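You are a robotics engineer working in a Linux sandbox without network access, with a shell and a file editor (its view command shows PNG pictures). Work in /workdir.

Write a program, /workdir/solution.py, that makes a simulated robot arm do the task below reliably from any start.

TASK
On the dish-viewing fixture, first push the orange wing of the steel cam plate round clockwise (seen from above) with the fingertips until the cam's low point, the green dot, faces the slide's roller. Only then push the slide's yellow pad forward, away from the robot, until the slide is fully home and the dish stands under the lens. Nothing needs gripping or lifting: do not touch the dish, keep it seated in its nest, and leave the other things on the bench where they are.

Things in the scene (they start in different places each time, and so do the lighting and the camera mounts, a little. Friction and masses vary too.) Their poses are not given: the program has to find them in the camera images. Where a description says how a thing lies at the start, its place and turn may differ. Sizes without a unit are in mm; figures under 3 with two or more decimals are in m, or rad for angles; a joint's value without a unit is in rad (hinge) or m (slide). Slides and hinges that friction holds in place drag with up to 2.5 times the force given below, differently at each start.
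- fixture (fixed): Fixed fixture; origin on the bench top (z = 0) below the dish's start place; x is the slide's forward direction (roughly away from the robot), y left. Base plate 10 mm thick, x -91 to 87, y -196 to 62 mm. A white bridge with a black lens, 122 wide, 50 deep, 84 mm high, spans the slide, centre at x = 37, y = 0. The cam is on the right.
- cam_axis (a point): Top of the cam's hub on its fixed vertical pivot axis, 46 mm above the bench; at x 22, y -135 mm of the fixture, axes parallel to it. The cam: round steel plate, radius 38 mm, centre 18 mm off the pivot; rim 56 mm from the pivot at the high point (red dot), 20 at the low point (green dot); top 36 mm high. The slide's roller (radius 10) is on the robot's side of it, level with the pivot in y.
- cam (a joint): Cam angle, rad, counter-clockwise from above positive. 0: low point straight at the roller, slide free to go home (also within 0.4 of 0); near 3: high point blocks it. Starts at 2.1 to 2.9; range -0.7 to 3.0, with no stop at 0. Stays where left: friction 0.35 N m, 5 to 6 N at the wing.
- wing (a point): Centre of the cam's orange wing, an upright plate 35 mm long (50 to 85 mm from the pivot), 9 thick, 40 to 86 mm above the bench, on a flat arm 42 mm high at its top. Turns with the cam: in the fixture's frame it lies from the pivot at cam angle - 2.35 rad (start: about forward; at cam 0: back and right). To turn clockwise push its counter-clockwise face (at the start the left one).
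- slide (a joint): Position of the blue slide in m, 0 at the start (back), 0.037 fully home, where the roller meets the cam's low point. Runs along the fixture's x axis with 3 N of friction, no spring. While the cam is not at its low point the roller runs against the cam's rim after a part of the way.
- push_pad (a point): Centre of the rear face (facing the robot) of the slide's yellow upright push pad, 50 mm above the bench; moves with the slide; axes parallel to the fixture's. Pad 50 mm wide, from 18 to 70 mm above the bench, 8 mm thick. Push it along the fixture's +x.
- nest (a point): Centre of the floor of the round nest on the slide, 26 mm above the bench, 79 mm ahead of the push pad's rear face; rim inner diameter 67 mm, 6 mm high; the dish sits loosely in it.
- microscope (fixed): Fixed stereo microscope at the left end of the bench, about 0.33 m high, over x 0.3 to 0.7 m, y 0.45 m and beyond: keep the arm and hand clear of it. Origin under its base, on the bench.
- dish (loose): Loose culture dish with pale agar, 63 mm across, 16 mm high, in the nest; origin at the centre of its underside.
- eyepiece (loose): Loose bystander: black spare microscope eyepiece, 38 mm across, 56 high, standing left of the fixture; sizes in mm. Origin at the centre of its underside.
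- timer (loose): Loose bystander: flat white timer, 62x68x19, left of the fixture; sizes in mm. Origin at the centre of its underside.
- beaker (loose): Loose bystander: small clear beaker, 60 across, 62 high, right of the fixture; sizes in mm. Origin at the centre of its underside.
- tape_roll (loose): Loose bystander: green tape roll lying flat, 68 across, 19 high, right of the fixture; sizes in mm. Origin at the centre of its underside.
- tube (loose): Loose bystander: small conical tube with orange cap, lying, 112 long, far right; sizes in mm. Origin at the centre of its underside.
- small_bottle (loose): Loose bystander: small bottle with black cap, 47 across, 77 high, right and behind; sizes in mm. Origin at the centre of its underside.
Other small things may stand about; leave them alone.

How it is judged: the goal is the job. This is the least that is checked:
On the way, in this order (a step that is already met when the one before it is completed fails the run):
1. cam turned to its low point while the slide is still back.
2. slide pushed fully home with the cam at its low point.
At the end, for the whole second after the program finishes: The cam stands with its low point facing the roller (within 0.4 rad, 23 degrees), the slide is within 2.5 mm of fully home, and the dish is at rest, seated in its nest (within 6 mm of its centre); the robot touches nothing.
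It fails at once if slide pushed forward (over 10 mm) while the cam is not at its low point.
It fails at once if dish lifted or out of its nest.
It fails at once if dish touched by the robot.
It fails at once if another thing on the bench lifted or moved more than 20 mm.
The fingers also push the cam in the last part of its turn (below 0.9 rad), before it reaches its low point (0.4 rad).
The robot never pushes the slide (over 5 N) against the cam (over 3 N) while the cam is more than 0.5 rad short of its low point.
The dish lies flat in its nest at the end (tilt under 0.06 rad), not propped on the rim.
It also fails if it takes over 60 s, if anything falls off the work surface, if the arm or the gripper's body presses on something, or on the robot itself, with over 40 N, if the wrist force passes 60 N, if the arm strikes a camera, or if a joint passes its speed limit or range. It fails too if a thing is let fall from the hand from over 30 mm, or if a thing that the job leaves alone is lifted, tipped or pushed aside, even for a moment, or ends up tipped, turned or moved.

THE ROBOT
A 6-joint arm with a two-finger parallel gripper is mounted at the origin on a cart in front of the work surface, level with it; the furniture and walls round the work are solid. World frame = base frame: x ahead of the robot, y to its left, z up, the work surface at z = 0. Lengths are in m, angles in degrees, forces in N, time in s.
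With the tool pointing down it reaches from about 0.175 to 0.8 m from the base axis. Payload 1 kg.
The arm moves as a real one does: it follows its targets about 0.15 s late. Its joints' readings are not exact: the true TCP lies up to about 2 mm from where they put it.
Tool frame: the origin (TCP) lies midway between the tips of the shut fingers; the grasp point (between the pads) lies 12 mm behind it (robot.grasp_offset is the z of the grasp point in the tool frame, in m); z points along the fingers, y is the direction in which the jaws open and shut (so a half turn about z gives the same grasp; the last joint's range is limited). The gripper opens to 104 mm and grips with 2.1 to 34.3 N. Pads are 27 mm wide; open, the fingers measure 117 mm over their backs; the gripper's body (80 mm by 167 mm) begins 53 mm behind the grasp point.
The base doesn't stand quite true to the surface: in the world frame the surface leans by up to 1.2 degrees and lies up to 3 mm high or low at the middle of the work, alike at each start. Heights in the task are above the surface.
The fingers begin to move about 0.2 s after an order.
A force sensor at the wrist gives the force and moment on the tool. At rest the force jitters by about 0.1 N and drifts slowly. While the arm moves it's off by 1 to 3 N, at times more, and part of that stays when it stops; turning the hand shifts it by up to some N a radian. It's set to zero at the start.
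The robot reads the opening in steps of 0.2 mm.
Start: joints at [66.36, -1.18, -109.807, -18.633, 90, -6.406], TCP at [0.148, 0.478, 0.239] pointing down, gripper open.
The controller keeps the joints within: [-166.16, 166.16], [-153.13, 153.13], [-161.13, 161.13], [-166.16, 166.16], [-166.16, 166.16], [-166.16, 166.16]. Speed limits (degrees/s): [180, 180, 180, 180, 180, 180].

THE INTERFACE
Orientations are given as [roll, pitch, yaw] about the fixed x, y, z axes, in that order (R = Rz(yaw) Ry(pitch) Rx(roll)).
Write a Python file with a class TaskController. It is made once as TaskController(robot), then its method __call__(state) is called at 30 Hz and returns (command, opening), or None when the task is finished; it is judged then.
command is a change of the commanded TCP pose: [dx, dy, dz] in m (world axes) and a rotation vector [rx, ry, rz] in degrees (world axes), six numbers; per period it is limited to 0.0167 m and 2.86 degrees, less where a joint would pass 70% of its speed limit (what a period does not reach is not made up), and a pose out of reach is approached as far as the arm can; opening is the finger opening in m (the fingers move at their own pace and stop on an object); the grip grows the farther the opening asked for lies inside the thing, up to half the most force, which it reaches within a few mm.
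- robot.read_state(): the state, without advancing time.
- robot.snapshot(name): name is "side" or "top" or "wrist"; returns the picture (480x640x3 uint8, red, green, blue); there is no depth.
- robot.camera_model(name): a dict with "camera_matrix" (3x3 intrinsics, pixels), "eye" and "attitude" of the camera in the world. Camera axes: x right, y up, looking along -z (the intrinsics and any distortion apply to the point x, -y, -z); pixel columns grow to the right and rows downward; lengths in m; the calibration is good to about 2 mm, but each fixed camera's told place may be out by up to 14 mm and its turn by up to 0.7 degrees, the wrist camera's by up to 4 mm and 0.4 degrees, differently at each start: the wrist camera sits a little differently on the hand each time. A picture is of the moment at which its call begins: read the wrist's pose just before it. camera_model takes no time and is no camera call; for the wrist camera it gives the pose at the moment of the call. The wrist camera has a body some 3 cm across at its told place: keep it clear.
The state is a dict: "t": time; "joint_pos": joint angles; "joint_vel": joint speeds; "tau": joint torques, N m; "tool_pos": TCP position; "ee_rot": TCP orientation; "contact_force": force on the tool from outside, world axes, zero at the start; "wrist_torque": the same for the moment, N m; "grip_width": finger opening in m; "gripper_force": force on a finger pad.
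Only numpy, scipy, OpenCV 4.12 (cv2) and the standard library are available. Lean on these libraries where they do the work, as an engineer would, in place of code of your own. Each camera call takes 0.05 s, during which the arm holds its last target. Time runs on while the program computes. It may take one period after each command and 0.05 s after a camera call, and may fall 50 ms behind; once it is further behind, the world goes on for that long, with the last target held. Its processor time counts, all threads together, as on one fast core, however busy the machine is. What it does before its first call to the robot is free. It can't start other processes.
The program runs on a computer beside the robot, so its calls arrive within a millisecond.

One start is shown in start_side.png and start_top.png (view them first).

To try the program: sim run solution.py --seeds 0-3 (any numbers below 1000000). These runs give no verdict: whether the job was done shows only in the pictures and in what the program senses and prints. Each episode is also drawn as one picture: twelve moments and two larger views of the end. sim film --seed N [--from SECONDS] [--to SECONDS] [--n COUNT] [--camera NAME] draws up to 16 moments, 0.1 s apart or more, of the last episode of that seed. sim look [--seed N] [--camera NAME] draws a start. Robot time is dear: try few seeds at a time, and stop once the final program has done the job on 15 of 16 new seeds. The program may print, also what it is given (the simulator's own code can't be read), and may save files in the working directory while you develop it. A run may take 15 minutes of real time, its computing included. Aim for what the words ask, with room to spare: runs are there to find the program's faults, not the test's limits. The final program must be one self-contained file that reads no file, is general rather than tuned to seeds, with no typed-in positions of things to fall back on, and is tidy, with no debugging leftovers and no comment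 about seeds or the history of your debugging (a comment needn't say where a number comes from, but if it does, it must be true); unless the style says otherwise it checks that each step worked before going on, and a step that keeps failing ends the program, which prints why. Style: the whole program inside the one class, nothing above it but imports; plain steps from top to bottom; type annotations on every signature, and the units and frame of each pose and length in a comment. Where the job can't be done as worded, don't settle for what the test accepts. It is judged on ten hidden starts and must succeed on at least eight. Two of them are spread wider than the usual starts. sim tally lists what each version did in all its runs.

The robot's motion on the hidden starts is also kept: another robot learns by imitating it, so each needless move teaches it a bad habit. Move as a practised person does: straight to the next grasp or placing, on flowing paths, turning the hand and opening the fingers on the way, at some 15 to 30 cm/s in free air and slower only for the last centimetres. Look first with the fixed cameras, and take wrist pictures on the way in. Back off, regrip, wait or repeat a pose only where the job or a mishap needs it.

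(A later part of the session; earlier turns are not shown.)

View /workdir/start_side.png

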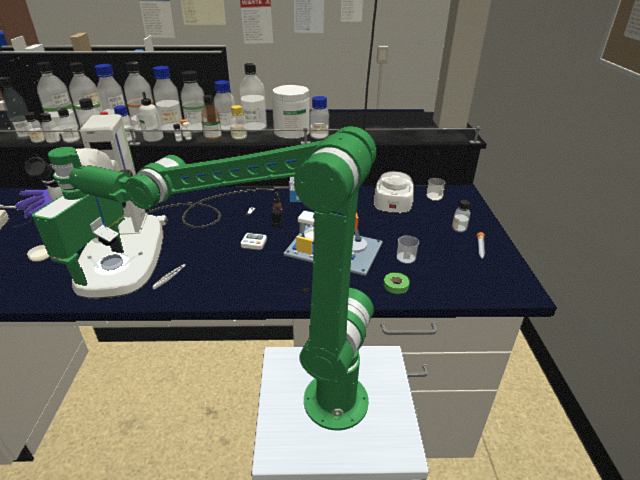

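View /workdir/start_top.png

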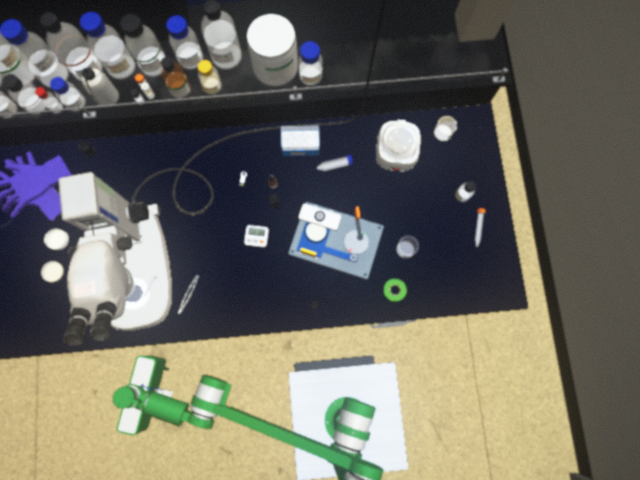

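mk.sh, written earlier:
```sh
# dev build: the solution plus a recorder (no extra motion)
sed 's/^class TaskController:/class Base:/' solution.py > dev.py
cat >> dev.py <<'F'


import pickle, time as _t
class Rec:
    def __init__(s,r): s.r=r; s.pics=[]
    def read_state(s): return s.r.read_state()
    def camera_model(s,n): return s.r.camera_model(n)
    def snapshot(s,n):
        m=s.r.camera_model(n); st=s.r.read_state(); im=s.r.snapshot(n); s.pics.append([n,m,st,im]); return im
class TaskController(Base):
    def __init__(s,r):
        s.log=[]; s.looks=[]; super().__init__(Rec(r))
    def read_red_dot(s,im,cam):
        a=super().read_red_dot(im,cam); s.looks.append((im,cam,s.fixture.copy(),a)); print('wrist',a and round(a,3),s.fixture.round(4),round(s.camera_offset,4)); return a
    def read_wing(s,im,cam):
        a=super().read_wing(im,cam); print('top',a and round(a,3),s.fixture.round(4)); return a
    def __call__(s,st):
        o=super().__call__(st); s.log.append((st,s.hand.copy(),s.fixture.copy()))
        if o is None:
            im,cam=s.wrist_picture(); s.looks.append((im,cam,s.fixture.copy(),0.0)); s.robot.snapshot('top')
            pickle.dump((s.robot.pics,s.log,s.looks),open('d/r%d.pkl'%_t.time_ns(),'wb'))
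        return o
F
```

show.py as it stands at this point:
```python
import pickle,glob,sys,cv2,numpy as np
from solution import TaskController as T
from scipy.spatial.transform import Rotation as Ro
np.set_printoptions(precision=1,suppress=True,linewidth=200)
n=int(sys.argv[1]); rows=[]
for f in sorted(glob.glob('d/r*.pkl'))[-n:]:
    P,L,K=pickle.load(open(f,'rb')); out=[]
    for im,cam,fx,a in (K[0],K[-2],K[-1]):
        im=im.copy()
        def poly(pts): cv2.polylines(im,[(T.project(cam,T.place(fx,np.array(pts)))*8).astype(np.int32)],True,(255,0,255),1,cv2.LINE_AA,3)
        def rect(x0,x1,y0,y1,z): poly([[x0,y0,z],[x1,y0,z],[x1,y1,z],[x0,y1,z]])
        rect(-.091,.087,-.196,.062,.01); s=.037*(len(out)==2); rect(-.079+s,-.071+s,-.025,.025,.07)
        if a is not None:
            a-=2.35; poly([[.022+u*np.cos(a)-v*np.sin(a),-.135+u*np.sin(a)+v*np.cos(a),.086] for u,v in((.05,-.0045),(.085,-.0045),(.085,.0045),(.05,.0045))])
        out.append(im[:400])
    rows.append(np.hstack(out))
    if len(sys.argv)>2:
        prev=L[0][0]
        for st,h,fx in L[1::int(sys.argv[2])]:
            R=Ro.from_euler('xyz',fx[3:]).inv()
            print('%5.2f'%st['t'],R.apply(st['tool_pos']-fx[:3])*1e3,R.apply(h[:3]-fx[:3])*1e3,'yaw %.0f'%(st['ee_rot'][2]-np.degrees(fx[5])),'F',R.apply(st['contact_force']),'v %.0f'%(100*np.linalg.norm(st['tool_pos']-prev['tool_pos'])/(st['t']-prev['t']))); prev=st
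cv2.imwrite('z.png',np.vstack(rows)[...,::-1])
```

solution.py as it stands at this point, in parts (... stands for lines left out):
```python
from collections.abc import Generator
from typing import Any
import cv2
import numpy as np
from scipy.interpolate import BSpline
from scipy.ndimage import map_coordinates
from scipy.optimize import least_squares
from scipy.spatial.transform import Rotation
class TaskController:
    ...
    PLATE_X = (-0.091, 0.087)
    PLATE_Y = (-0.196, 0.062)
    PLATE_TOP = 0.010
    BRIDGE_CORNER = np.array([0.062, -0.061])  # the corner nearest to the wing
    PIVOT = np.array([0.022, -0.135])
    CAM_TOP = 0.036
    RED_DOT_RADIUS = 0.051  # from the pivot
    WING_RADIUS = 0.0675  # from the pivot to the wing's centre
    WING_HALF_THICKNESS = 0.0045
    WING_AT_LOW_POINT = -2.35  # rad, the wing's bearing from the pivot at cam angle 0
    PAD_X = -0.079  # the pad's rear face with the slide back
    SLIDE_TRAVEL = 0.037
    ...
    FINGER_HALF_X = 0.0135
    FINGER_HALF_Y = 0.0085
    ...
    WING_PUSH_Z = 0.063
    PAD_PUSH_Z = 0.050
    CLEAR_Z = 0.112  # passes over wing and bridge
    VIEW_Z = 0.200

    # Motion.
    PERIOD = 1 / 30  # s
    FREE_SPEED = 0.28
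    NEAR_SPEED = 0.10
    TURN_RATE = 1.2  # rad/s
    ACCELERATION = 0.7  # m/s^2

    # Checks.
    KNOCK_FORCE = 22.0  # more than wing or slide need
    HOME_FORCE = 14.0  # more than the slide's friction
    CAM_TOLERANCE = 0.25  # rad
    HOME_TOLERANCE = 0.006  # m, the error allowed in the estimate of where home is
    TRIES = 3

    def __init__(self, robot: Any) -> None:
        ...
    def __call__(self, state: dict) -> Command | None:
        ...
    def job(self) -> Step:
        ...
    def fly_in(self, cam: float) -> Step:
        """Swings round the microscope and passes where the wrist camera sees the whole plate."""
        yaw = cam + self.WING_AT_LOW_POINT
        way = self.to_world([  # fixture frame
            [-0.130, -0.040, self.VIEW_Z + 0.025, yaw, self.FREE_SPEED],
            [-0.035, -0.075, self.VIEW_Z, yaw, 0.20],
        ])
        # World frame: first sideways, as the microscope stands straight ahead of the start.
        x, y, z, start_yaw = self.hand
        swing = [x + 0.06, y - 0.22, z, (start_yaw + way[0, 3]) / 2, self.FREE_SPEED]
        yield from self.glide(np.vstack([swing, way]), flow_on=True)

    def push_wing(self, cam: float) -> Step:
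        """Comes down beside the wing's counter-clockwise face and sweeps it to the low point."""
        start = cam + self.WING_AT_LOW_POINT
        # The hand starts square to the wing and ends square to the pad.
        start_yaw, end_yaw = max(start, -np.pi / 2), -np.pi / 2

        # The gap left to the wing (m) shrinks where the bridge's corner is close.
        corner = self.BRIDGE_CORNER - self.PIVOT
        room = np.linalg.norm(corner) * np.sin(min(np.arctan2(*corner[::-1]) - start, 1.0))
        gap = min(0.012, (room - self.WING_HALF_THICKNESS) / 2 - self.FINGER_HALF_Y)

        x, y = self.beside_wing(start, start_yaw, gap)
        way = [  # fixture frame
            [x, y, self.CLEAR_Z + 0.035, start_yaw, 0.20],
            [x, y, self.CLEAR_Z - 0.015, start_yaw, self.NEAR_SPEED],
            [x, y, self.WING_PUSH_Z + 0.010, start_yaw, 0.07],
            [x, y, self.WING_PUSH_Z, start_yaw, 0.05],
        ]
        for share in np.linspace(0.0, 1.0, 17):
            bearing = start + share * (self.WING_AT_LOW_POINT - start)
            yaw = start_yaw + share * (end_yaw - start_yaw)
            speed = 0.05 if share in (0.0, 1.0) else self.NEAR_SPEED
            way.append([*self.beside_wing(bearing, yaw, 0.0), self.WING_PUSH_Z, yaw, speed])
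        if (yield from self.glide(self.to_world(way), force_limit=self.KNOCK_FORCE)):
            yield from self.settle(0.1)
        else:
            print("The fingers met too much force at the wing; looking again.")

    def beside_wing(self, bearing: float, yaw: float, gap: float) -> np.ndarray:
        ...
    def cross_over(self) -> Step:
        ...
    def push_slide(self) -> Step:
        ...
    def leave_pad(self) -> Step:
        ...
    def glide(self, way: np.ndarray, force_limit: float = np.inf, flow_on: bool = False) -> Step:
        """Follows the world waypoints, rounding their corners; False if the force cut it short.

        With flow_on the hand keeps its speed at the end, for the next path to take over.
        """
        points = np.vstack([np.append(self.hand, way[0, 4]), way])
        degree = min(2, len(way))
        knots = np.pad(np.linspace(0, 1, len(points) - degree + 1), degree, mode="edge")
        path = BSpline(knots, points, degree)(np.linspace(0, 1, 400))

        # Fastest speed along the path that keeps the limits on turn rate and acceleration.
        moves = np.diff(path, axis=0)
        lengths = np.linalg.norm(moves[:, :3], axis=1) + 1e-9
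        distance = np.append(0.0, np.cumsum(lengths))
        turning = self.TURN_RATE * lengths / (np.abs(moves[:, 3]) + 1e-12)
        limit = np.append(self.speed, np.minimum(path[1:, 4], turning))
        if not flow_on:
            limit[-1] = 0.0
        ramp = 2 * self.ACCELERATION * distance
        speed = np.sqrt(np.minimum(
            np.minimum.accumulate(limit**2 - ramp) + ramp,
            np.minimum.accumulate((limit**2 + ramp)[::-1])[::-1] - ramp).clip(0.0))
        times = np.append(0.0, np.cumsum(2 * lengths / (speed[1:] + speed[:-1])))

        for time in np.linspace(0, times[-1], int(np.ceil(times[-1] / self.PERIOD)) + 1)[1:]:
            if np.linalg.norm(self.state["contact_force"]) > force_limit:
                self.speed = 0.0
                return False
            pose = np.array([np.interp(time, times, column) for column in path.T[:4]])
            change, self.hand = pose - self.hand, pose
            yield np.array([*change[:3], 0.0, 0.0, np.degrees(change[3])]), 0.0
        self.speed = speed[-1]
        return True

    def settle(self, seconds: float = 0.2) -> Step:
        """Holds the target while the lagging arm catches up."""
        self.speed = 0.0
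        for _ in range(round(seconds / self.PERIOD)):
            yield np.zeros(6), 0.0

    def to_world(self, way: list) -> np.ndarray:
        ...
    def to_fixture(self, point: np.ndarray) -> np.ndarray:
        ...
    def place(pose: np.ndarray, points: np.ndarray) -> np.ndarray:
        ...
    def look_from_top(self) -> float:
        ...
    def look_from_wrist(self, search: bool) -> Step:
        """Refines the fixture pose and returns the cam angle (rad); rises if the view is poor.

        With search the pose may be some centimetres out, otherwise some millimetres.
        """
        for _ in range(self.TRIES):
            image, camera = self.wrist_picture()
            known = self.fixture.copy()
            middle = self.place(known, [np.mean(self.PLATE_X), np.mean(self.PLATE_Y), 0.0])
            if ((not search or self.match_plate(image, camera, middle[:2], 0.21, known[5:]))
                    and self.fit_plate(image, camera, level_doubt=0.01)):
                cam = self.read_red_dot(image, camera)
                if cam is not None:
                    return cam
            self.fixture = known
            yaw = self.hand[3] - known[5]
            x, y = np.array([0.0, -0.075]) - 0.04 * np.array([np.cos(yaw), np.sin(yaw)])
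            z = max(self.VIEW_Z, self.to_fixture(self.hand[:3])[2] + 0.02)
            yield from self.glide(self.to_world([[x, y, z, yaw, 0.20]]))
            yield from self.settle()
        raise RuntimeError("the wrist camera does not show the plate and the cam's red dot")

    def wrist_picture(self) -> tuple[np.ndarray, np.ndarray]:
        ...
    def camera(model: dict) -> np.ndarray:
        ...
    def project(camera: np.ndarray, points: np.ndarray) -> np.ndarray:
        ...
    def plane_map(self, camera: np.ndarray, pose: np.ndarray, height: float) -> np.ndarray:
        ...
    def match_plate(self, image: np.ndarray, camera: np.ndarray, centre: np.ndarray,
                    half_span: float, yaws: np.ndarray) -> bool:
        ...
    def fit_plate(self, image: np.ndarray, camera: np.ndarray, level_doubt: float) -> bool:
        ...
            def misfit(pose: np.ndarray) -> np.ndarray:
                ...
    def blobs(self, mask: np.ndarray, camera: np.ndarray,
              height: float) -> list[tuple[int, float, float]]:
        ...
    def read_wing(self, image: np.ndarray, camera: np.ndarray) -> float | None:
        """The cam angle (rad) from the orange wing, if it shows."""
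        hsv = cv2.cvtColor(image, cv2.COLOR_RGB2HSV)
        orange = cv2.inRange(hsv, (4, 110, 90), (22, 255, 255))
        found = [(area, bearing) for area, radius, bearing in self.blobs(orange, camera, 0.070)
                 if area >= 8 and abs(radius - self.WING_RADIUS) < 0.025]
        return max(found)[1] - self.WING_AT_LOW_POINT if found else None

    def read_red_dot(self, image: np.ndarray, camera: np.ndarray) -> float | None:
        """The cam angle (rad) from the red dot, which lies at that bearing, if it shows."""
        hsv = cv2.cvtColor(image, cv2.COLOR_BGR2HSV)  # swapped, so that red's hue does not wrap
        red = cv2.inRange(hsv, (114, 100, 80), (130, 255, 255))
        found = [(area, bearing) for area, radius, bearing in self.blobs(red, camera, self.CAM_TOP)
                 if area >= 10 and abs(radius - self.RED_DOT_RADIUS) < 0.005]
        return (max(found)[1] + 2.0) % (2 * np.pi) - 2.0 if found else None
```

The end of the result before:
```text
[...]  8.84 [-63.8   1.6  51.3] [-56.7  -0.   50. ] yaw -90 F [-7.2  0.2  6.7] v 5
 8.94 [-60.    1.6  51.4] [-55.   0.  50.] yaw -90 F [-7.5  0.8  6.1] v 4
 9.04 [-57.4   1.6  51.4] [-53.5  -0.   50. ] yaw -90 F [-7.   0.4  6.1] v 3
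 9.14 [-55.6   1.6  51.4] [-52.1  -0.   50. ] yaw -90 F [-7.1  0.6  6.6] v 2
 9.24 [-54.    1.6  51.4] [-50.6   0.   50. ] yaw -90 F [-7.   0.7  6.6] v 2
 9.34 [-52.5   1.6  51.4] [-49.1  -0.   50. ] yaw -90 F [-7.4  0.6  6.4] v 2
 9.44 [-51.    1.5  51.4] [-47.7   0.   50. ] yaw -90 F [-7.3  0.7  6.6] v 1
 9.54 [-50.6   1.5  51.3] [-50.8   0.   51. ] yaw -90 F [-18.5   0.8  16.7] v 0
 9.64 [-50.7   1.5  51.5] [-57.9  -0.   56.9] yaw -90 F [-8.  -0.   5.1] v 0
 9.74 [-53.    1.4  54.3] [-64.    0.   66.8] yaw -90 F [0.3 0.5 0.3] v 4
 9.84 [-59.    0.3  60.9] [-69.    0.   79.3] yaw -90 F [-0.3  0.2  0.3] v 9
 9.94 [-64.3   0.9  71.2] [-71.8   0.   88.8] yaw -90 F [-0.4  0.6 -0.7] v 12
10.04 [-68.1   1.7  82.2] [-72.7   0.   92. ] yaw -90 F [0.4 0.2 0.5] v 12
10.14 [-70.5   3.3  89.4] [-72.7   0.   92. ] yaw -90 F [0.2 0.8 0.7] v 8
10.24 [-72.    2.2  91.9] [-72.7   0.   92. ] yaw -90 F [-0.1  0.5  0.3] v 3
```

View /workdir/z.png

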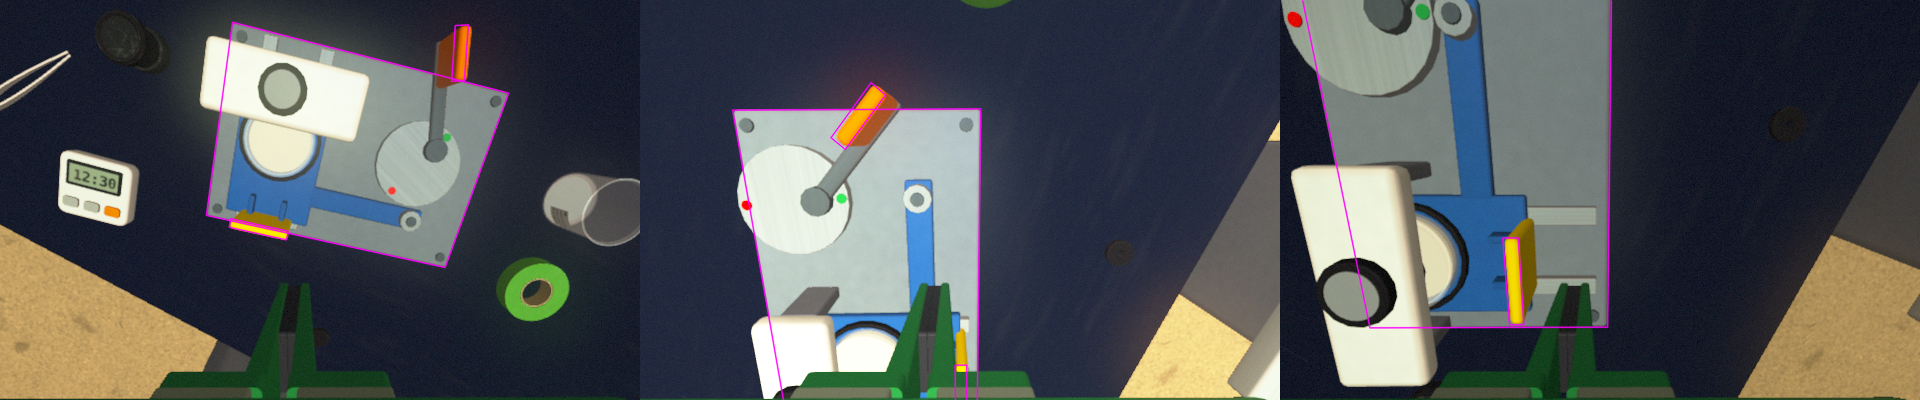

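```bash
cd /workdir; python3 - <<'E'
s=open('solution.py').read()
def rep(a,b):
    global s
    assert s.count(a)==1,a
    s=s.replace(a,b)
rep("KNOCK_FORCE = 22.0 ","KNOCK_FORCE = 27.0 ")
rep('''            if np.linalg.norm(self.state["contact_force"]) > force_limit:
                self.speed = 0.0
                return False
            pose = np.array([np.interp(time, times, column) for column in path.T[:4]])
            change, self.hand = pose - self.hand, pose
            yield np.array([*change[:3], 0.0, 0.0, np.degrees(change[3])]), 0.0
        self.speed = speed[-1]
        return True
''','''            force = self.state["contact_force"]
            if max(np.hypot(force[0], force[1]), abs(force[2])) > force_limit:
                # Give way: take the target back to where the lagging arm is.
                lead = self.hand[:3] - self.state["tool_pos"]
                lead *= min(1.0, self.MAX_STEP / np.linalg.norm(lead))
                self.speed = 0.0
                yield self.command(self.hand - [*lead, 0.0])
                return False
            yield self.command(np.array([np.interp(time, times, axis) for axis in path.T[:4]]))
        self.speed = speed[-1]
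        return True
''')
rep('''            yield np.zeros(6), 0.0
''','''            yield self.command(self.hand)

    def command(self, pose: np.ndarray) -> Command:
        """The command that moves the target to this hand pose (world frame), fingers shut."""
        change, self.hand = pose - self.hand, pose
        return np.array([*change[:3], 0.0, 0.0, np.degrees(change[3])]), 0.0
''')
rep('''    FREE_SPEED = 0.28
''','''    MAX_STEP = 0.016  # m per period
    FREE_SPEED = 0.28
''')
rep('''    ACCELERATION = 0.7  # m/s^2
''','''    ACCELERATION = 0.7  # m/s^2
    SWEEP_EXTRA = 0.05  # rad, makes up for the arm's give under the cam's friction
''')
rep("bearing = start + share * (self.WING_AT_LOW_POINT - start)","bearing = start - share * (cam + self.SWEEP_EXTRA)")
rep("[-0.035, -0.075, self.VIEW_Z, yaw, 0.20]","[-0.022, -0.078, self.VIEW_Z, yaw, 0.20]")
rep("[-0.130, -0.040, self.VIEW_Z + 0.025","[-0.120, -0.045, self.VIEW_Z + 0.025")
a=s.index("    def read_red_dot")
s=s[:a]+'''    def read_red_dot(self, image: np.ndarray, camera: np.ndarray) -> float | None:
        """The cam angle (rad) as the red dot's bearing, if it shows and agrees with the wing."""
        rough = self.read_wing(image, camera)
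        if rough is None:
            return None
        hsv = cv2.cvtColor(image, cv2.COLOR_BGR2HSV)  # swapped, so that red's hue does not wrap
        red = cv2.inRange(hsv, (112, 90, 60), (132, 255, 255))
        found = []
        for area, radius, bearing in self.blobs(red, camera, self.CAM_TOP):
            difference = (bearing - rough + np.pi) % (2 * np.pi) - np.pi
            if area >= 8 and abs(radius - self.RED_DOT_RADIUS) < 0.005 and abs(difference) < 0.4:
                found.append((area, rough + difference))
        return max(found)[1] if found else None
'''
open('solution.py','w').write(s)
s=open('mk.sh').read()
rep("print('top',a and round(a,3),s.fixture.round(4))","print('wing',a and round(a,3),s.fixture.round(4) if len(s.robot.pics)==1 else '')")
rep("import pickle,","np.set_printoptions(suppress=True)\nimport pickle,")
open('mk.sh','w').write(s)
E
sh mk.sh; sim run dev.py --seeds 2-5; python3 show.py 4
```

View /workdir/z.png

```text
seed 2: ran (12.4 s, 0.15 s of it while the program computed)
  peaks (forces smoothed over 0.04 s; joint_speed as a share of its limit): {'wrist_N': 20.41, 'joint_speed': 0.38}
  printed:
    wing 2.617 [ 0.5609  0.0529  0.     -0.     -0.      0.1662]
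    wing 2.643 
    wrist 2.669 [ 0.5472  0.0465 -0.      0.0036 -0.0112  0.17  ] 0.0009
    wing 0.05 
    wrist 0.012 [ 0.5468  0.0505 -0.0045 -0.0165 -0.0379  0.1732] 0.0009
    Done: cam +0.01 rad from its low point, slide home.
seed 3: ran (12.31 s, 0.16 s of it while the program computed)
  peaks (forces smoothed over 0.04 s; joint_speed as a share of its limit): {'wrist_N': 21.22, 'joint_speed': 0.38}
  printed:
    wing 2.602 [ 0.5933  0.0682  0.     -0.     -0.      0.1232]
    wing 2.62 
    wrist 2.649 [ 0.5946  0.0816  0.003   0.0054 -0.0084  0.1207] 0.0001
    wing 0.014 
    wrist 0.034 [ 0.5949  0.0803  0.005   0.0096 -0.0097  0.1193] 0.0001
    Done: cam +0.03 rad from its low point, slide home.
seed 4: ran (12.37 s, 0.15 s of it while the program computed)
  peaks (forces smoothed over 0.04 s; joint_speed as a share of its limit): {'wrist_N': 23.76, 'joint_speed': 0.38}
  printed:
    wing 2.828 [ 0.5888  0.1012  0.     -0.     -0.     -0.1235]
    wing 2.847 
    wrist 2.878 [ 0.6034  0.0963 -0.0014  0.0064 -0.008  -0.1069] -0.0001
    wing 0.035 
    wrist 0.075 [ 0.6018  0.0947  0.0005  0.0125 -0.0057 -0.1051] -0.0001
    Done: cam +0.08 rad from its low point, slide home.
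seed 5: ran (12.1 s, 0.15 s of it while the program computed)
  peaks (forces smoothed over 0.04 s; joint_speed as a share of its limit): {'wrist_N': 23.31, 'joint_speed': 0.39}
  printed:
    wing 2.467 [ 0.5225  0.0664  0.     -0.     -0.      0.0784]
    wing 2.494 
    wrist 2.518 [ 0.5299  0.0673 -0.0011  0.003  -0.0102  0.0788] 0.0006
    wing 0.023 
    wrist 0.06 [ 0.5259  0.0635 -0.0004  0.0056 -0.0101  0.0787] 0.0006
    Done: cam +0.06 rad from its low point, slide home.
seed 2 drawn, picture: /workdir/pics/film_7_2.png
seed 3 drawn, picture: /workdir/pics/film_7_3.png
seed 4 drawn, picture: /workdir/pics/film_7_4.png
seed 5 drawn, picture: /workdir/pics/film_7_5.png
4 run
```

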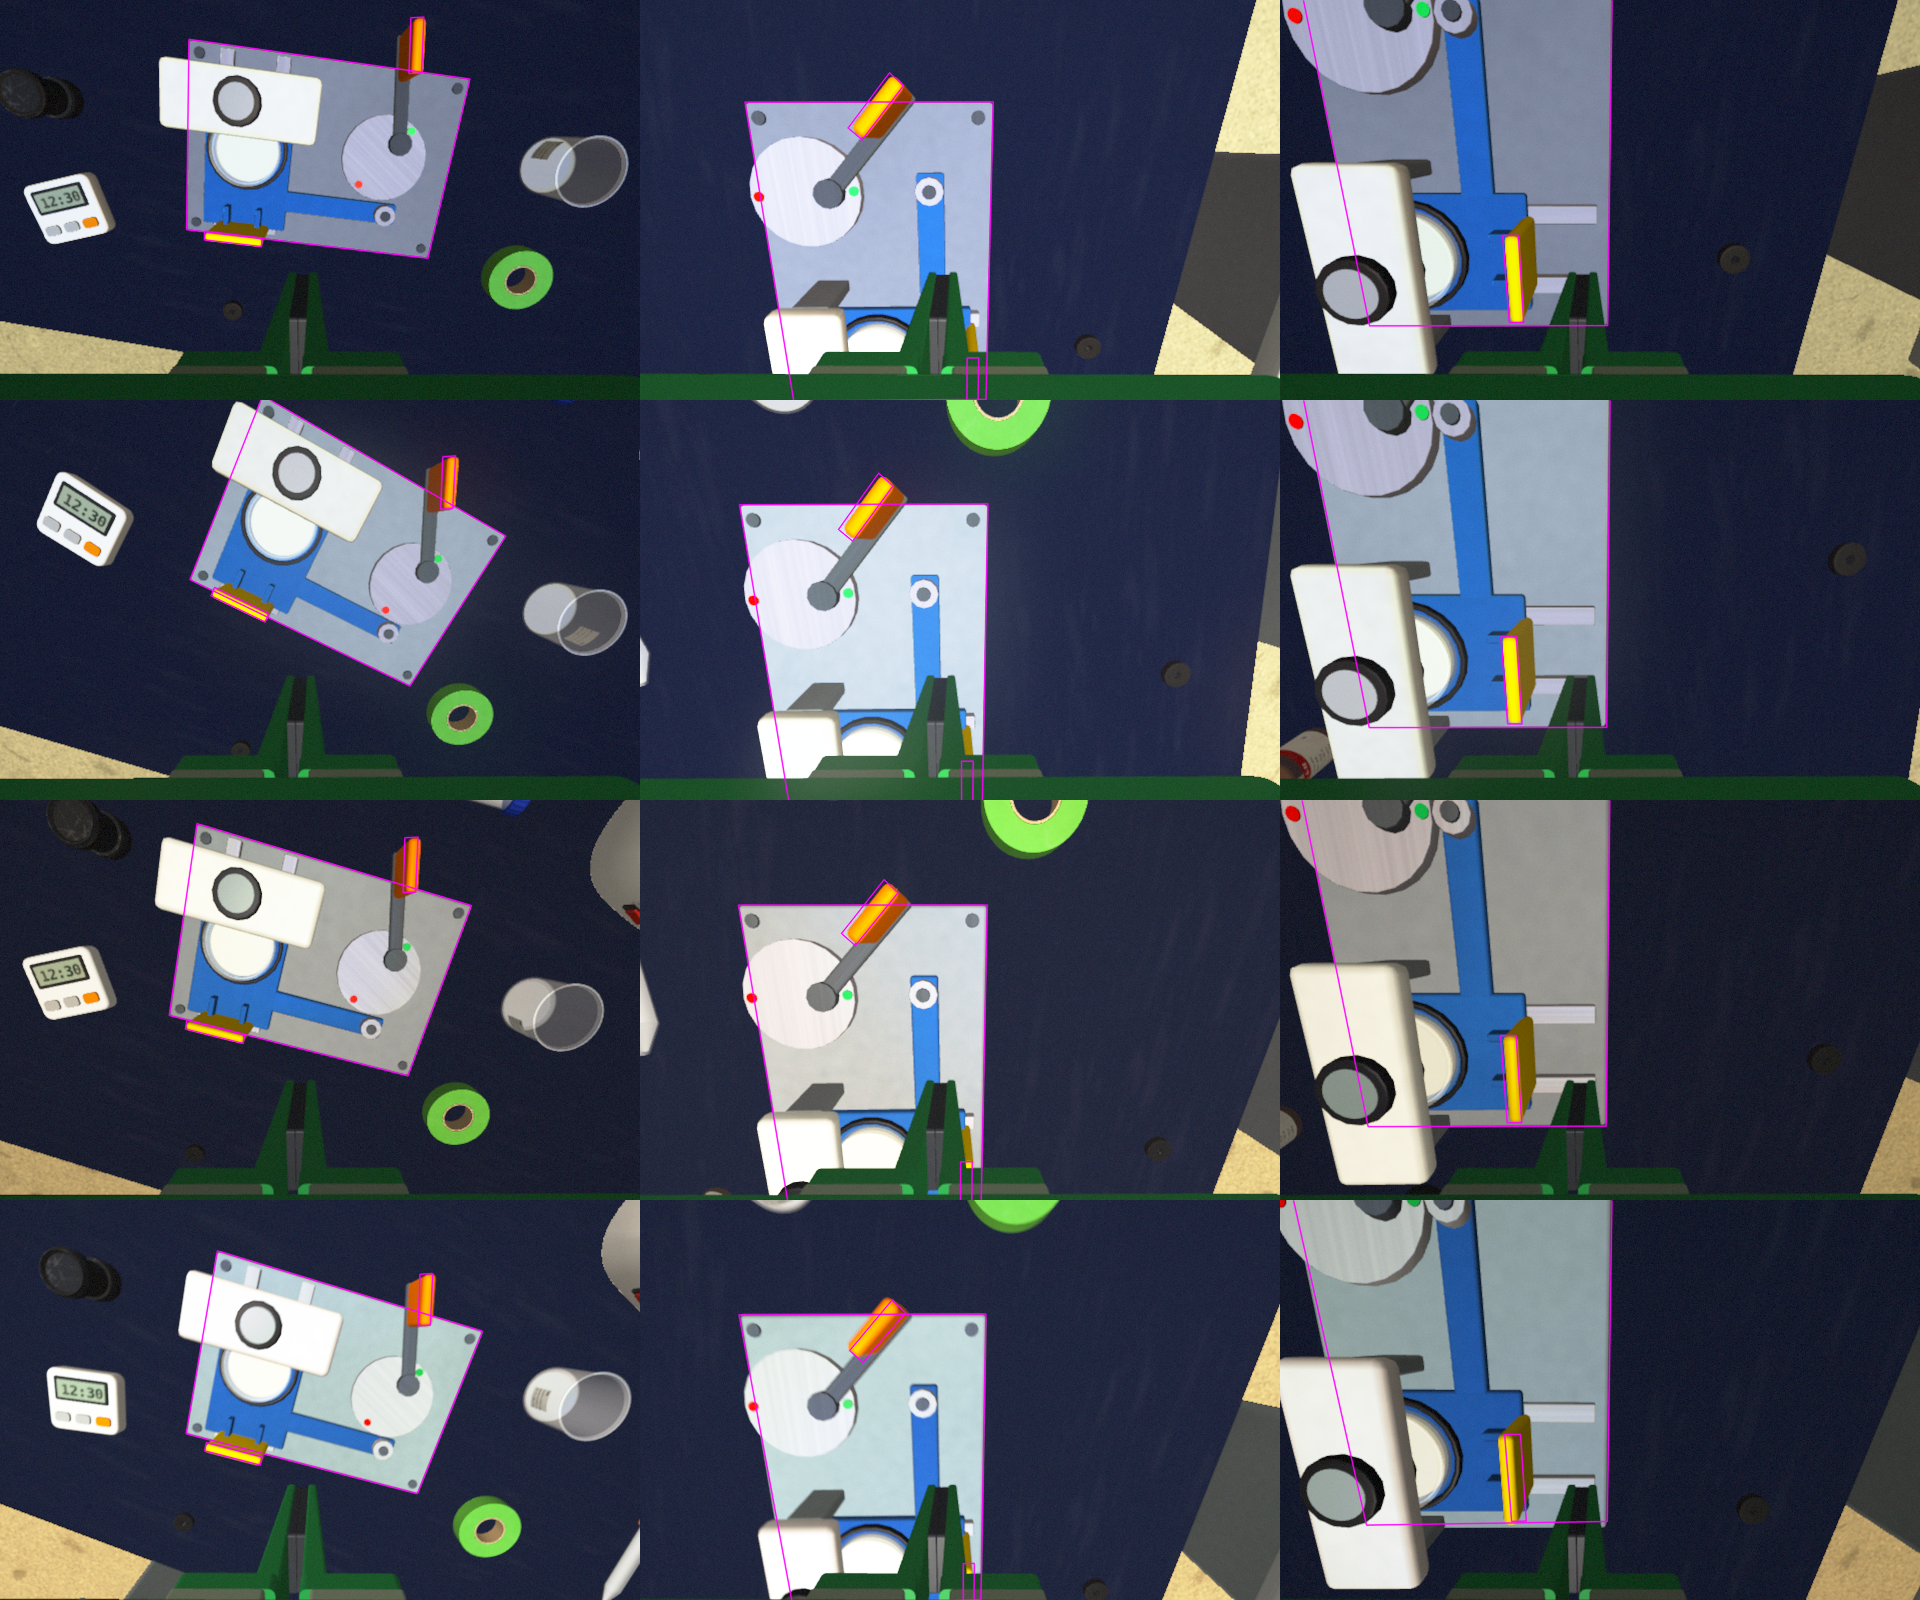

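```bash
cd /workdir; python3 - <<'E'
s=open('solution.py').read()
a="self.fit_plate(image, camera, level_doubt=0.01))"
assert a in s
s=s.replace(a,"self.fit_plate(image, camera, level_doubt=0.01 if search else 0.001))")
open('solution.py','w').write(s)
E
cat > stress.py <<'E'
import pickle,glob,cv2,numpy as np
from solution import TaskController as T
np.set_printoptions(precision=1,suppress=True,linewidth=200)
rng=np.random.default_rng(0)
class R:
    def read_state(s): return s.p[2]
    def camera_model(s,n):
        m=dict(s.p[1])
        if n=='top': m['eye']=m['eye']+s.shift
        return m
    def snapshot(s,n):
        im=s.p[3]*s.g+rng.normal(0,s.n,s.p[3].shape); return np.clip(im,0,255).astype(np.uint8)
def go(P,g,n,shift):
    r=R(); r.g=g; r.n=n; r.shift=shift; r.p=P[0]; c=T(r); o=[]
    try: a=c.look_from_top()
    except RuntimeError: return 'top'
    for p,se in ((P[1],True),(P[2],False)):
        r.p=p
        try: next(c.look_from_wrist(se)); return 'wrist%d'%se
        except StopIteration as e: o+=[*(c.place(c.fixture,[.06,-.1,.07] if se else [-.06,0,.06])*1e3),np.degrees(e.value)]
    return np.array(o)
for f in sorted(glob.glob('d/r*.pkl')):
    P,L,K=pickle.load(open(f,'rb')); ref=go(P,1,0,0); E=[]; bad=[]
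    for k in range(14):
        g=rng.uniform(.55,1.35)*rng.uniform(.87,1.13,3); o=go(P,g,3,np.r_[rng.uniform(-.015,.015,2),0])
        if isinstance(o,str): bad.append((o,g.round(2).tolist()))
        else: E.append(o-ref)
    print(ref,np.abs(E).max(0),bad)
E
python3 stress.py; sim film --seed 4 --from 2.8 --to 10.5 --n 12 --camera top
```

View /workdir/pics/film_7_4.png

```text
[599.  140.2  72.7 150.3 452.7 193.3  62.2   3.7] [1.3 1.9 0.1 0.5 0.2 0.1 0.3 0.1] []
[596.9 -27.9  69.2 144.3 465.5  58.6  58.7   3.4] [0.2 0.3 0.3 0.3 0.3 0.1 0.5 0.2] []
[651.8  -9.9  68.4 164.9 541.7 100.7  59.1   4.1] [0.1 0.2 0.1 0.3 0.2 0.2 0.6 0.4] []
[665.6 -10.9  73.  151.8 534.8  72.7  63.8   1.9] [0.1 0.4 0.1 0.1 0.2 0.1 0.2 0.2] []
[622.5 -42.3  70.3 152.9 487.1  40.4  59.5   1.3] [0.1 0.2 0.1 0.2 0.2 0.1 0.2 0.2] []
picture: /workdir/pics/part_0_4.png
```

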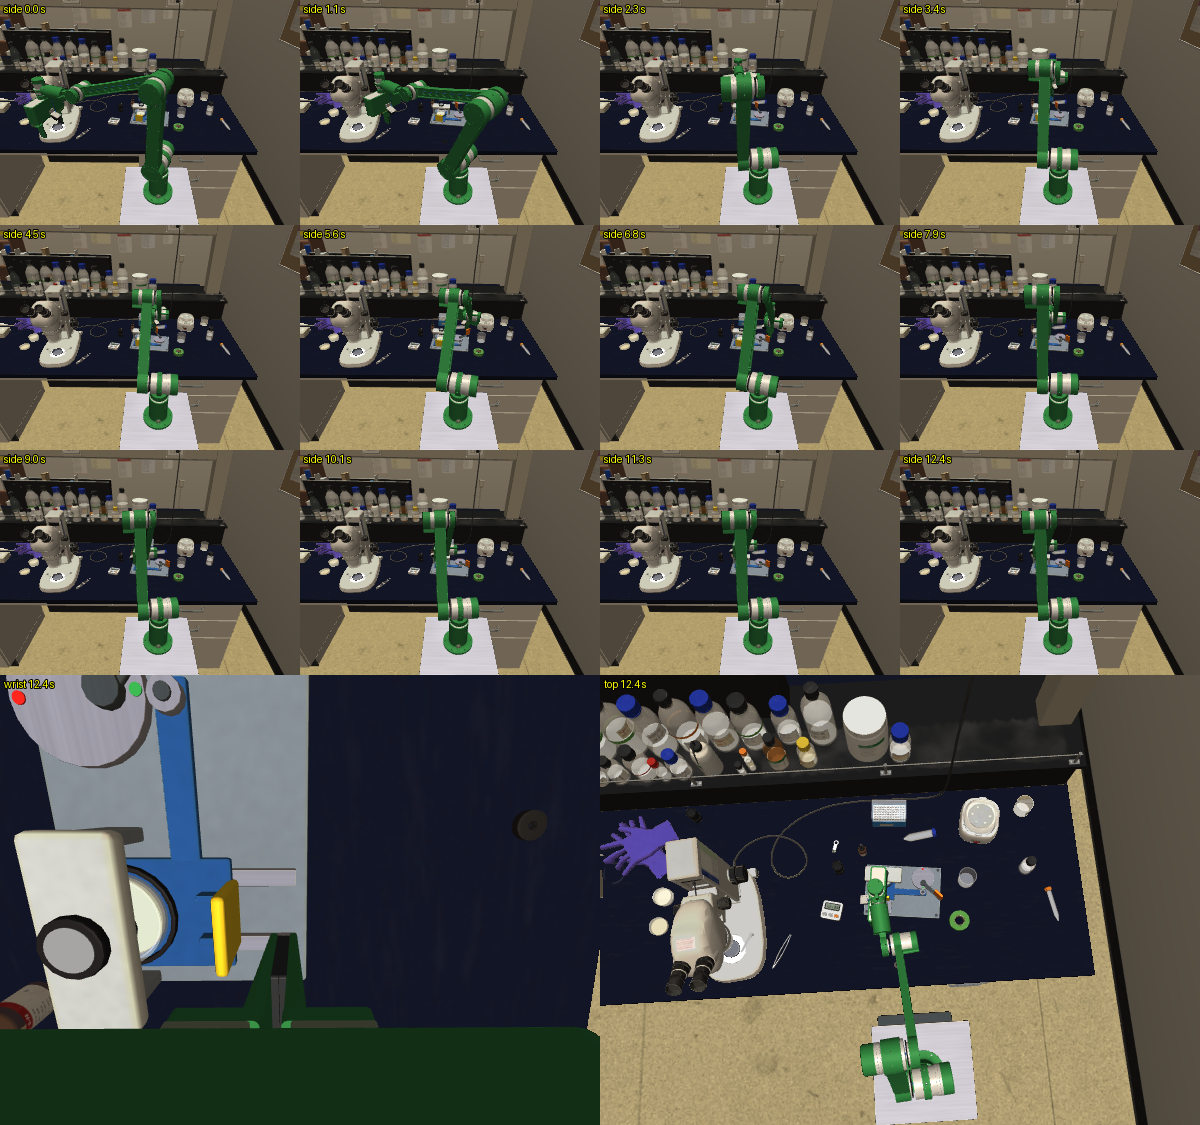

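View /workdir/pics/part_0_4.png

```bash
cd /workdir; sim film --seed 4 --from 3.5 --to 7.2 --n 12 --camera wrist; python3 show.py 4 3 | awk 'NR>1 && $1+0<prev{k++} {prev=$1+0} k==1' | sed -n 30,110p
```

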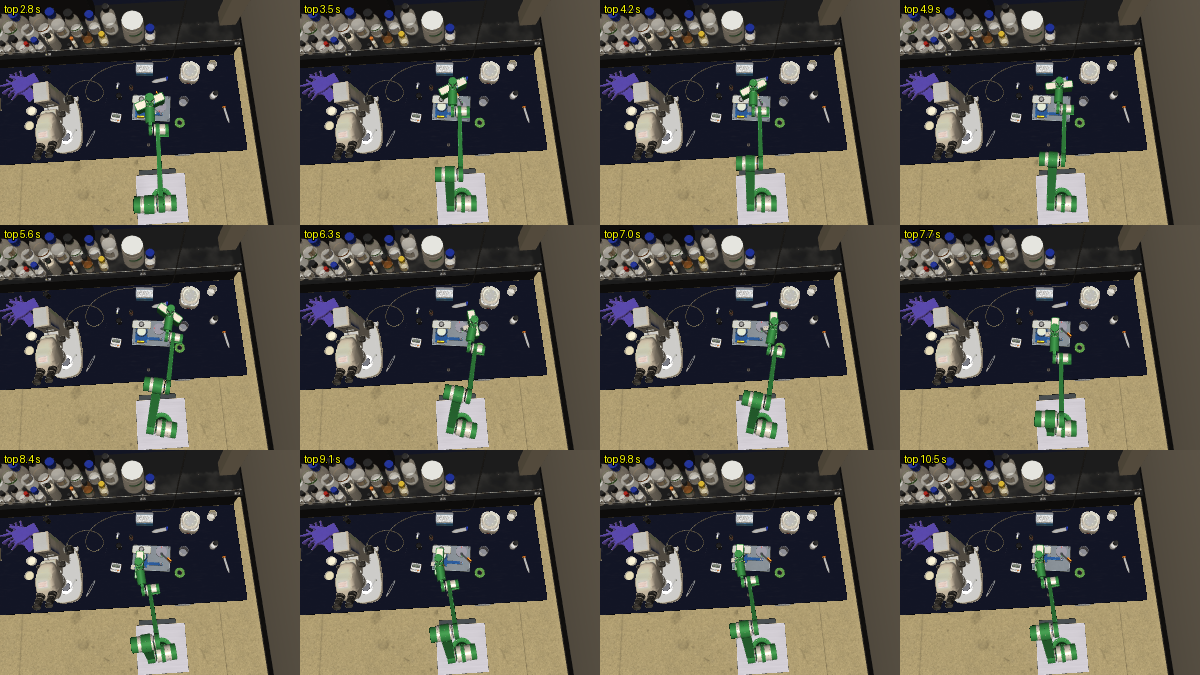

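```text
picture: /workdir/pics/part_1_4.png
 3.18 [ -0.5 -73.8 182.6] [ 31.  -77.6 162.4] yaw 28 F [1.2 0.2 0.9] v 19
 3.28 [ 15.8 -73.3 172.5] [ 46.1 -78.7 151.3] yaw 29 F [0.7 1.1 0.7] v 19
 3.38 [ 31.7 -74.4 161.9] [ 59.3 -79.5 139.1] yaw 29 F [1.3 1.1 0.3] v 19
 3.48 [ 46.2 -75.4 150.5] [ 67.7 -80.1 125.1] yaw 30 F [ 0.5  1.2 -0. ] v 19
 3.58 [ 57.9 -76.2 137.8] [ 68.2 -80.1 111. ] yaw 30 F [0.9 1.1 0.8] v 17
 3.68 [ 63.4 -76.9 123.7] [ 68.2 -80.1  99.3] yaw 30 F [-0.1  0.1  0. ] v 15
 3.78 [ 66.6 -76.9 111.7] [ 68.2 -80.1  89.5] yaw 31 F [0.2 0.9 0.3] v 12
 3.88 [ 67.4 -77.5 100.1] [ 68.2 -80.1  81. ] yaw 30 F [-0.6  0.3 -0.8] v 12
 3.98 [ 67.4 -78.   89.8] [ 68.2 -80.1  73.5] yaw 30 F [-0.1 -0.3 -0. ] v 10
 4.08 [ 67.3 -78.4  81. ] [ 68.2 -80.2  67.2] yaw 30 F [-0.1  0.2 -0.7] v 9
 4.18 [ 67.2 -78.6  73.5] [ 69.8 -82.9  63.3] yaw 30 F [ 0.  -0.6  0.1] v 7
 4.28 [ 67.7 -79.8  67.6] [ 72.3 -87.2  63. ] yaw 30 F [ 0.5  0.4 -1. ] v 6
 4.38 [ 68.2 -83.   63.6] [ 75.4 -91.9  63. ] yaw 30 F [-0.2  0.4 -0.5] v 5
 4.48 [ 71.4 -87.2  63.3] [ 79.8 -98.   63. ] yaw 29 F [-0.2  0.6 -0.6] v 5
 4.58 [ 75.4 -92.1  63.7] [  84.5 -106.5   63. ] yaw 27 F [-1.9  0.2  0.9] v 6
 4.68 [ 78.3 -94.8  63.2] [  88.1 -115.8   63. ] yaw 22 F [-7.2  4.6  3.8] v 4
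 4.78 [  82.4 -101.4   63.3] [  90.3 -125.5   63. ] yaw 17 F [-6.3  5.3  4.9] v 8
 4.88 [  85.9 -109.    63.3] [  91.  -135.4   63. ] yaw 11 F [-2.9  8.1  2.1] v 8
 4.98 [  88.4 -117.1   63.5] [  90.4 -145.3   63. ] yaw 4 F [ 1.8  9.1 -1.6] v 9
 5.08 [  89.8 -126.1   63.7] [  88.3 -155.1   63. ] yaw -2 F [ 7.3 11.3 -3.8] v 9
 5.18 [  90.4 -135.2   63.8] [  84.8 -164.4   63. ] yaw -8 F [ 9.5 10.3 -4.2] v 9
 5.28 [  89.3 -145.1   63.9] [  80.  -173.1   63. ] yaw -14 F [12.   9.6 -4.5] v 10
 5.38 [  86.2 -155.4   64.3] [  74.1 -181.1   63. ] yaw -21 F [12.3  7.5 -5.2] v 11
 5.48 [  81.5 -166.    64.4] [  67.  -188.1   63. ] yaw -27 F [14.9  4.7 -6.7] v 12
 5.58 [  75.3 -175.7   64.3] [  59.  -194.1   63. ] yaw -33 F [14.2  5.  -5.1] v 12
 5.68 [  67.9 -183.9   64.2] [  50.3 -198.8   63. ] yaw -39 F [13.5  3.2 -5. ] v 11
 5.78 [  59.6 -190.5   64.1] [  41.  -202.3   63. ] yaw -45 F [12.4  2.  -4.6] v 11
 5.88 [  50.6 -195.6   64. ] [  31.2 -204.3   63. ] yaw -51 F [11.2  1.3 -5.8] v 10
 5.98 [  41.2 -199.1   64. ] [  21.3 -205.    63. ] yaw -57 F [12.2  1.  -5.9] v 10
 6.08 [  31.4 -201.2   63.9] [  11.4 -204.2   63. ] yaw -63 F [11.7  1.5 -5.6] v 10
 6.18 [  21.5 -201.7   63.9] [   1.7 -202.1   63. ] yaw -69 F [12.   1.4 -6.5] v 10
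 6.28 [  11.7 -200.7   63.9] [  -6.7 -198.9   63. ] yaw -75 F [11.8  0.9 -7. ] v 10
 6.38 [   3.1 -199.6   64.8] [ -12.7 -196.2   63. ] yaw -81 F [13.5  0.1 -5.6] v 9
 6.48 [  -3.9 -198.2   65.6] [ -14.1 -195.5   63. ] yaw -86 F [11.7 -0.6 -4.4] v 7
 6.58 [  -8.1 -197.3   66.2] [ -13.9 -195.6   63.2] yaw -89 F [11.3 -0.4 -3.4] v 4
 6.68 [  -9.6 -198.5   66.7] [ -11.  -197.4   67.7] yaw -90 F [ 8.4 -0.3 -0.9] v 2
 6.78 [ -10.5 -199.2   67.1] [  -9.  -198.6   78.9] yaw -90 F [ 9.8 -0.8 -4.2] v 1
 6.88 [ -12.  -200.9   70.6] [  -9.  -198.6   94.3] yaw -90 F [ 3.8 -0.7 -3.4] v 4
 6.98 [ -11.9 -200.6   81.5] [  -9.1 -198.3  112.4] yaw -90 F [ 2.1  0.7 -0.5] v 11
 7.08 [ -11.1 -199.7   97.7] [ -16.1 -185.9  124.9] yaw -90 F [ 0.7  0.4 -1.1] v 16
 7.18 [ -13.  -195.9  114.1] [ -26.5 -167.1  129. ] yaw -91 F [ 1.3 -0.2  0. ] v 17
 7.28 [ -19.  -182.7  125.2] [ -38.  -146.1  130. ] yaw -91 F [1.6 0.2 0.8] v 18
 7.38 [ -29.1 -164.2  129.3] [ -49.4 -124.   129.1] yaw -90 F [ 0.4 -0.5  0.2] v 21
 7.48 [ -40.2 -143.1  130. ] [ -59.9 -102.4  127. ] yaw -90 F [ 0.2 -0.   0.8] v 24
 7.58 [ -51.1 -120.6  129.1] [-69.4 -82.3 124.1] yaw -90 F [ 0.  -0.1  0.2] v 25
 7.68 [-60.5 -94.7 125.3] [-76.7 -62.3 118.6] yaw -90 F [1.3 0.9 0.7] v 26
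 7.83 [-72.1 -70.9 121.4] [-84.3 -47.2 113.2] yaw -90 F [ 1.1  0.5 -0.3] v 18
 7.93 [-78.8 -58.1 117.7] [-91.6 -32.5 106.9] yaw -90 F [ 0.5  0.9 -0.1] v 15
 8.03 [-86.3 -43.7 112.4] [-98.1 -18.8  99.3] yaw -90 F [0.8 0.9 0.6] v 17
 8.13 [-93.2 -28.3 106.9] [-102.8   -7.7   89.1] yaw -90 F [ 0.4 -0.2 -0.1] v 18
 8.23 [-99.4 -14.4  98.2] [-103.5   -3.1   76.3] yaw -90 F [1.1 0.5 0.8] v 17
 8.33 [-102.9   -5.6   87. ] [-103.1   -0.8   65.4] yaw -90 F [ 0.2  1.6 -0.2] v 15
 8.43 [-104.    -1.    75.5] [-102.3    0.    56.4] yaw -90 F [-0.3  0.5 -0.1] v 13
 8.53 [-103.9    1.3   65.2] [-98.2  -0.   50.7] yaw -90 F [-0.7  0.1 -0.4] v 11
 8.63 [-103.     1.4   56.1] [-92.2  -0.   50. ] yaw -90 F [-0.1 -0.1 -0.9] v 9
 8.73 [-98.8   1.5  51.7] [-86.7  -0.   50. ] yaw -90 F [ 0.4  0.6 -0.4] v 6
 8.83 [-92.4   1.6  51.2] [-81.4  -0.   50. ] yaw -90 F [ 0.3  0.9 -0.2] v 6
 8.93 [-87.    1.7  51. ] [-76.   0.  50.] yaw -90 F [-2.9  0.3  1.4] v 5
 9.03 [-81.6   1.6  51. ] [-70.6  -0.   50. ] yaw -90 F [-3.  -0.   2.9] v 5
 9.13 [-76.    1.6  51. ] [-65.3  -0.   50. ] yaw -90 F [-2.9 -0.4  3.7] v 6
 9.23 [-70.5   1.5  51. ] [-60.8  -0.   50. ] yaw -90 F [-2.6 -0.4  3.1] v 6
 9.33 [-65.4   1.5  51.1] [-57.5   0.   50. ] yaw -90 F [-2.8  0.1  3.4] v 5
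 9.43 [-61.2   1.4  51.1] [-55.5  -0.   50. ] yaw -90 F [-3.2  0.4  3. ] v 4
 9.53 [-58.3   1.4  51.1] [-54.   0.  50.] yaw -90 F [-2.8 -0.   3.7] v 3
 9.63 [-56.2   1.4  51.1] [-52.6  -0.   50. ] yaw -90 F [-2.6  0.1  3.6] v 2
 9.73 [-54.6   1.4  51.1] [-51.1   0.   50. ] yaw -90 F [-2.9 -0.2  3.7] v 2
 9.83 [-53.1   1.4  51.1] [-49.6  -0.   50. ] yaw -90 F [-2.6 -0.1  3.6] v 2
 9.93 [-51.7   1.4  51. ] [-48.2  -0.   50. ] yaw -90 F [-2.6 -0.1  3.4] v 1
10.03 [-50.5   1.4  50.7] [-46.7  -0.   50. ] yaw -90 F [-3.2 -0.1  3.1] v 1
10.13 [-50.2   1.4  50.6] [-50.2   1.4  50.6] yaw -90 F [-15.9  -2.1  13.9] v 0
10.23 [-50.2   1.4  50.7] [-53.3   1.4  51.6] yaw -90 F [-14.3  -1.6  11.4] v 0
10.33 [-51.    1.6  51. ] [-60.4   1.4  57.4] yaw -90 F [ 0.3  0.4 -0.3] v 1
10.43 [-55.7   0.7  53.6] [-66.5   1.4  67.1] yaw -90 F [ 0.2  0.9 -0.3] v 5
10.53 [-61.8   0.2  60.7] [-71.5   1.4  79.5] yaw -90 F [ 0.3  0.2 -0.9] v 9
10.63 [-67.3   0.7  71.1] [-74.4   1.4  88.9] yaw -90 F [-0.2 -0.2 -0.7] v 12
10.73 [-71.6   2.3  82.1] [-75.2   1.4  92. ] yaw -90 F [ 0.4 -0.6 -0.4] v 12
10.83 [-74.3   3.3  89.3] [-75.2   1.4  92. ] yaw -90 F [ 0.8  0.3 -0.1] v 8
10.93 [-75.5   3.   91.8] [-75.2   1.4  92. ] yaw -90 F [ 0.6  0.8 -0.1] v 3
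```

View /workdir/pics/part_1_4.png

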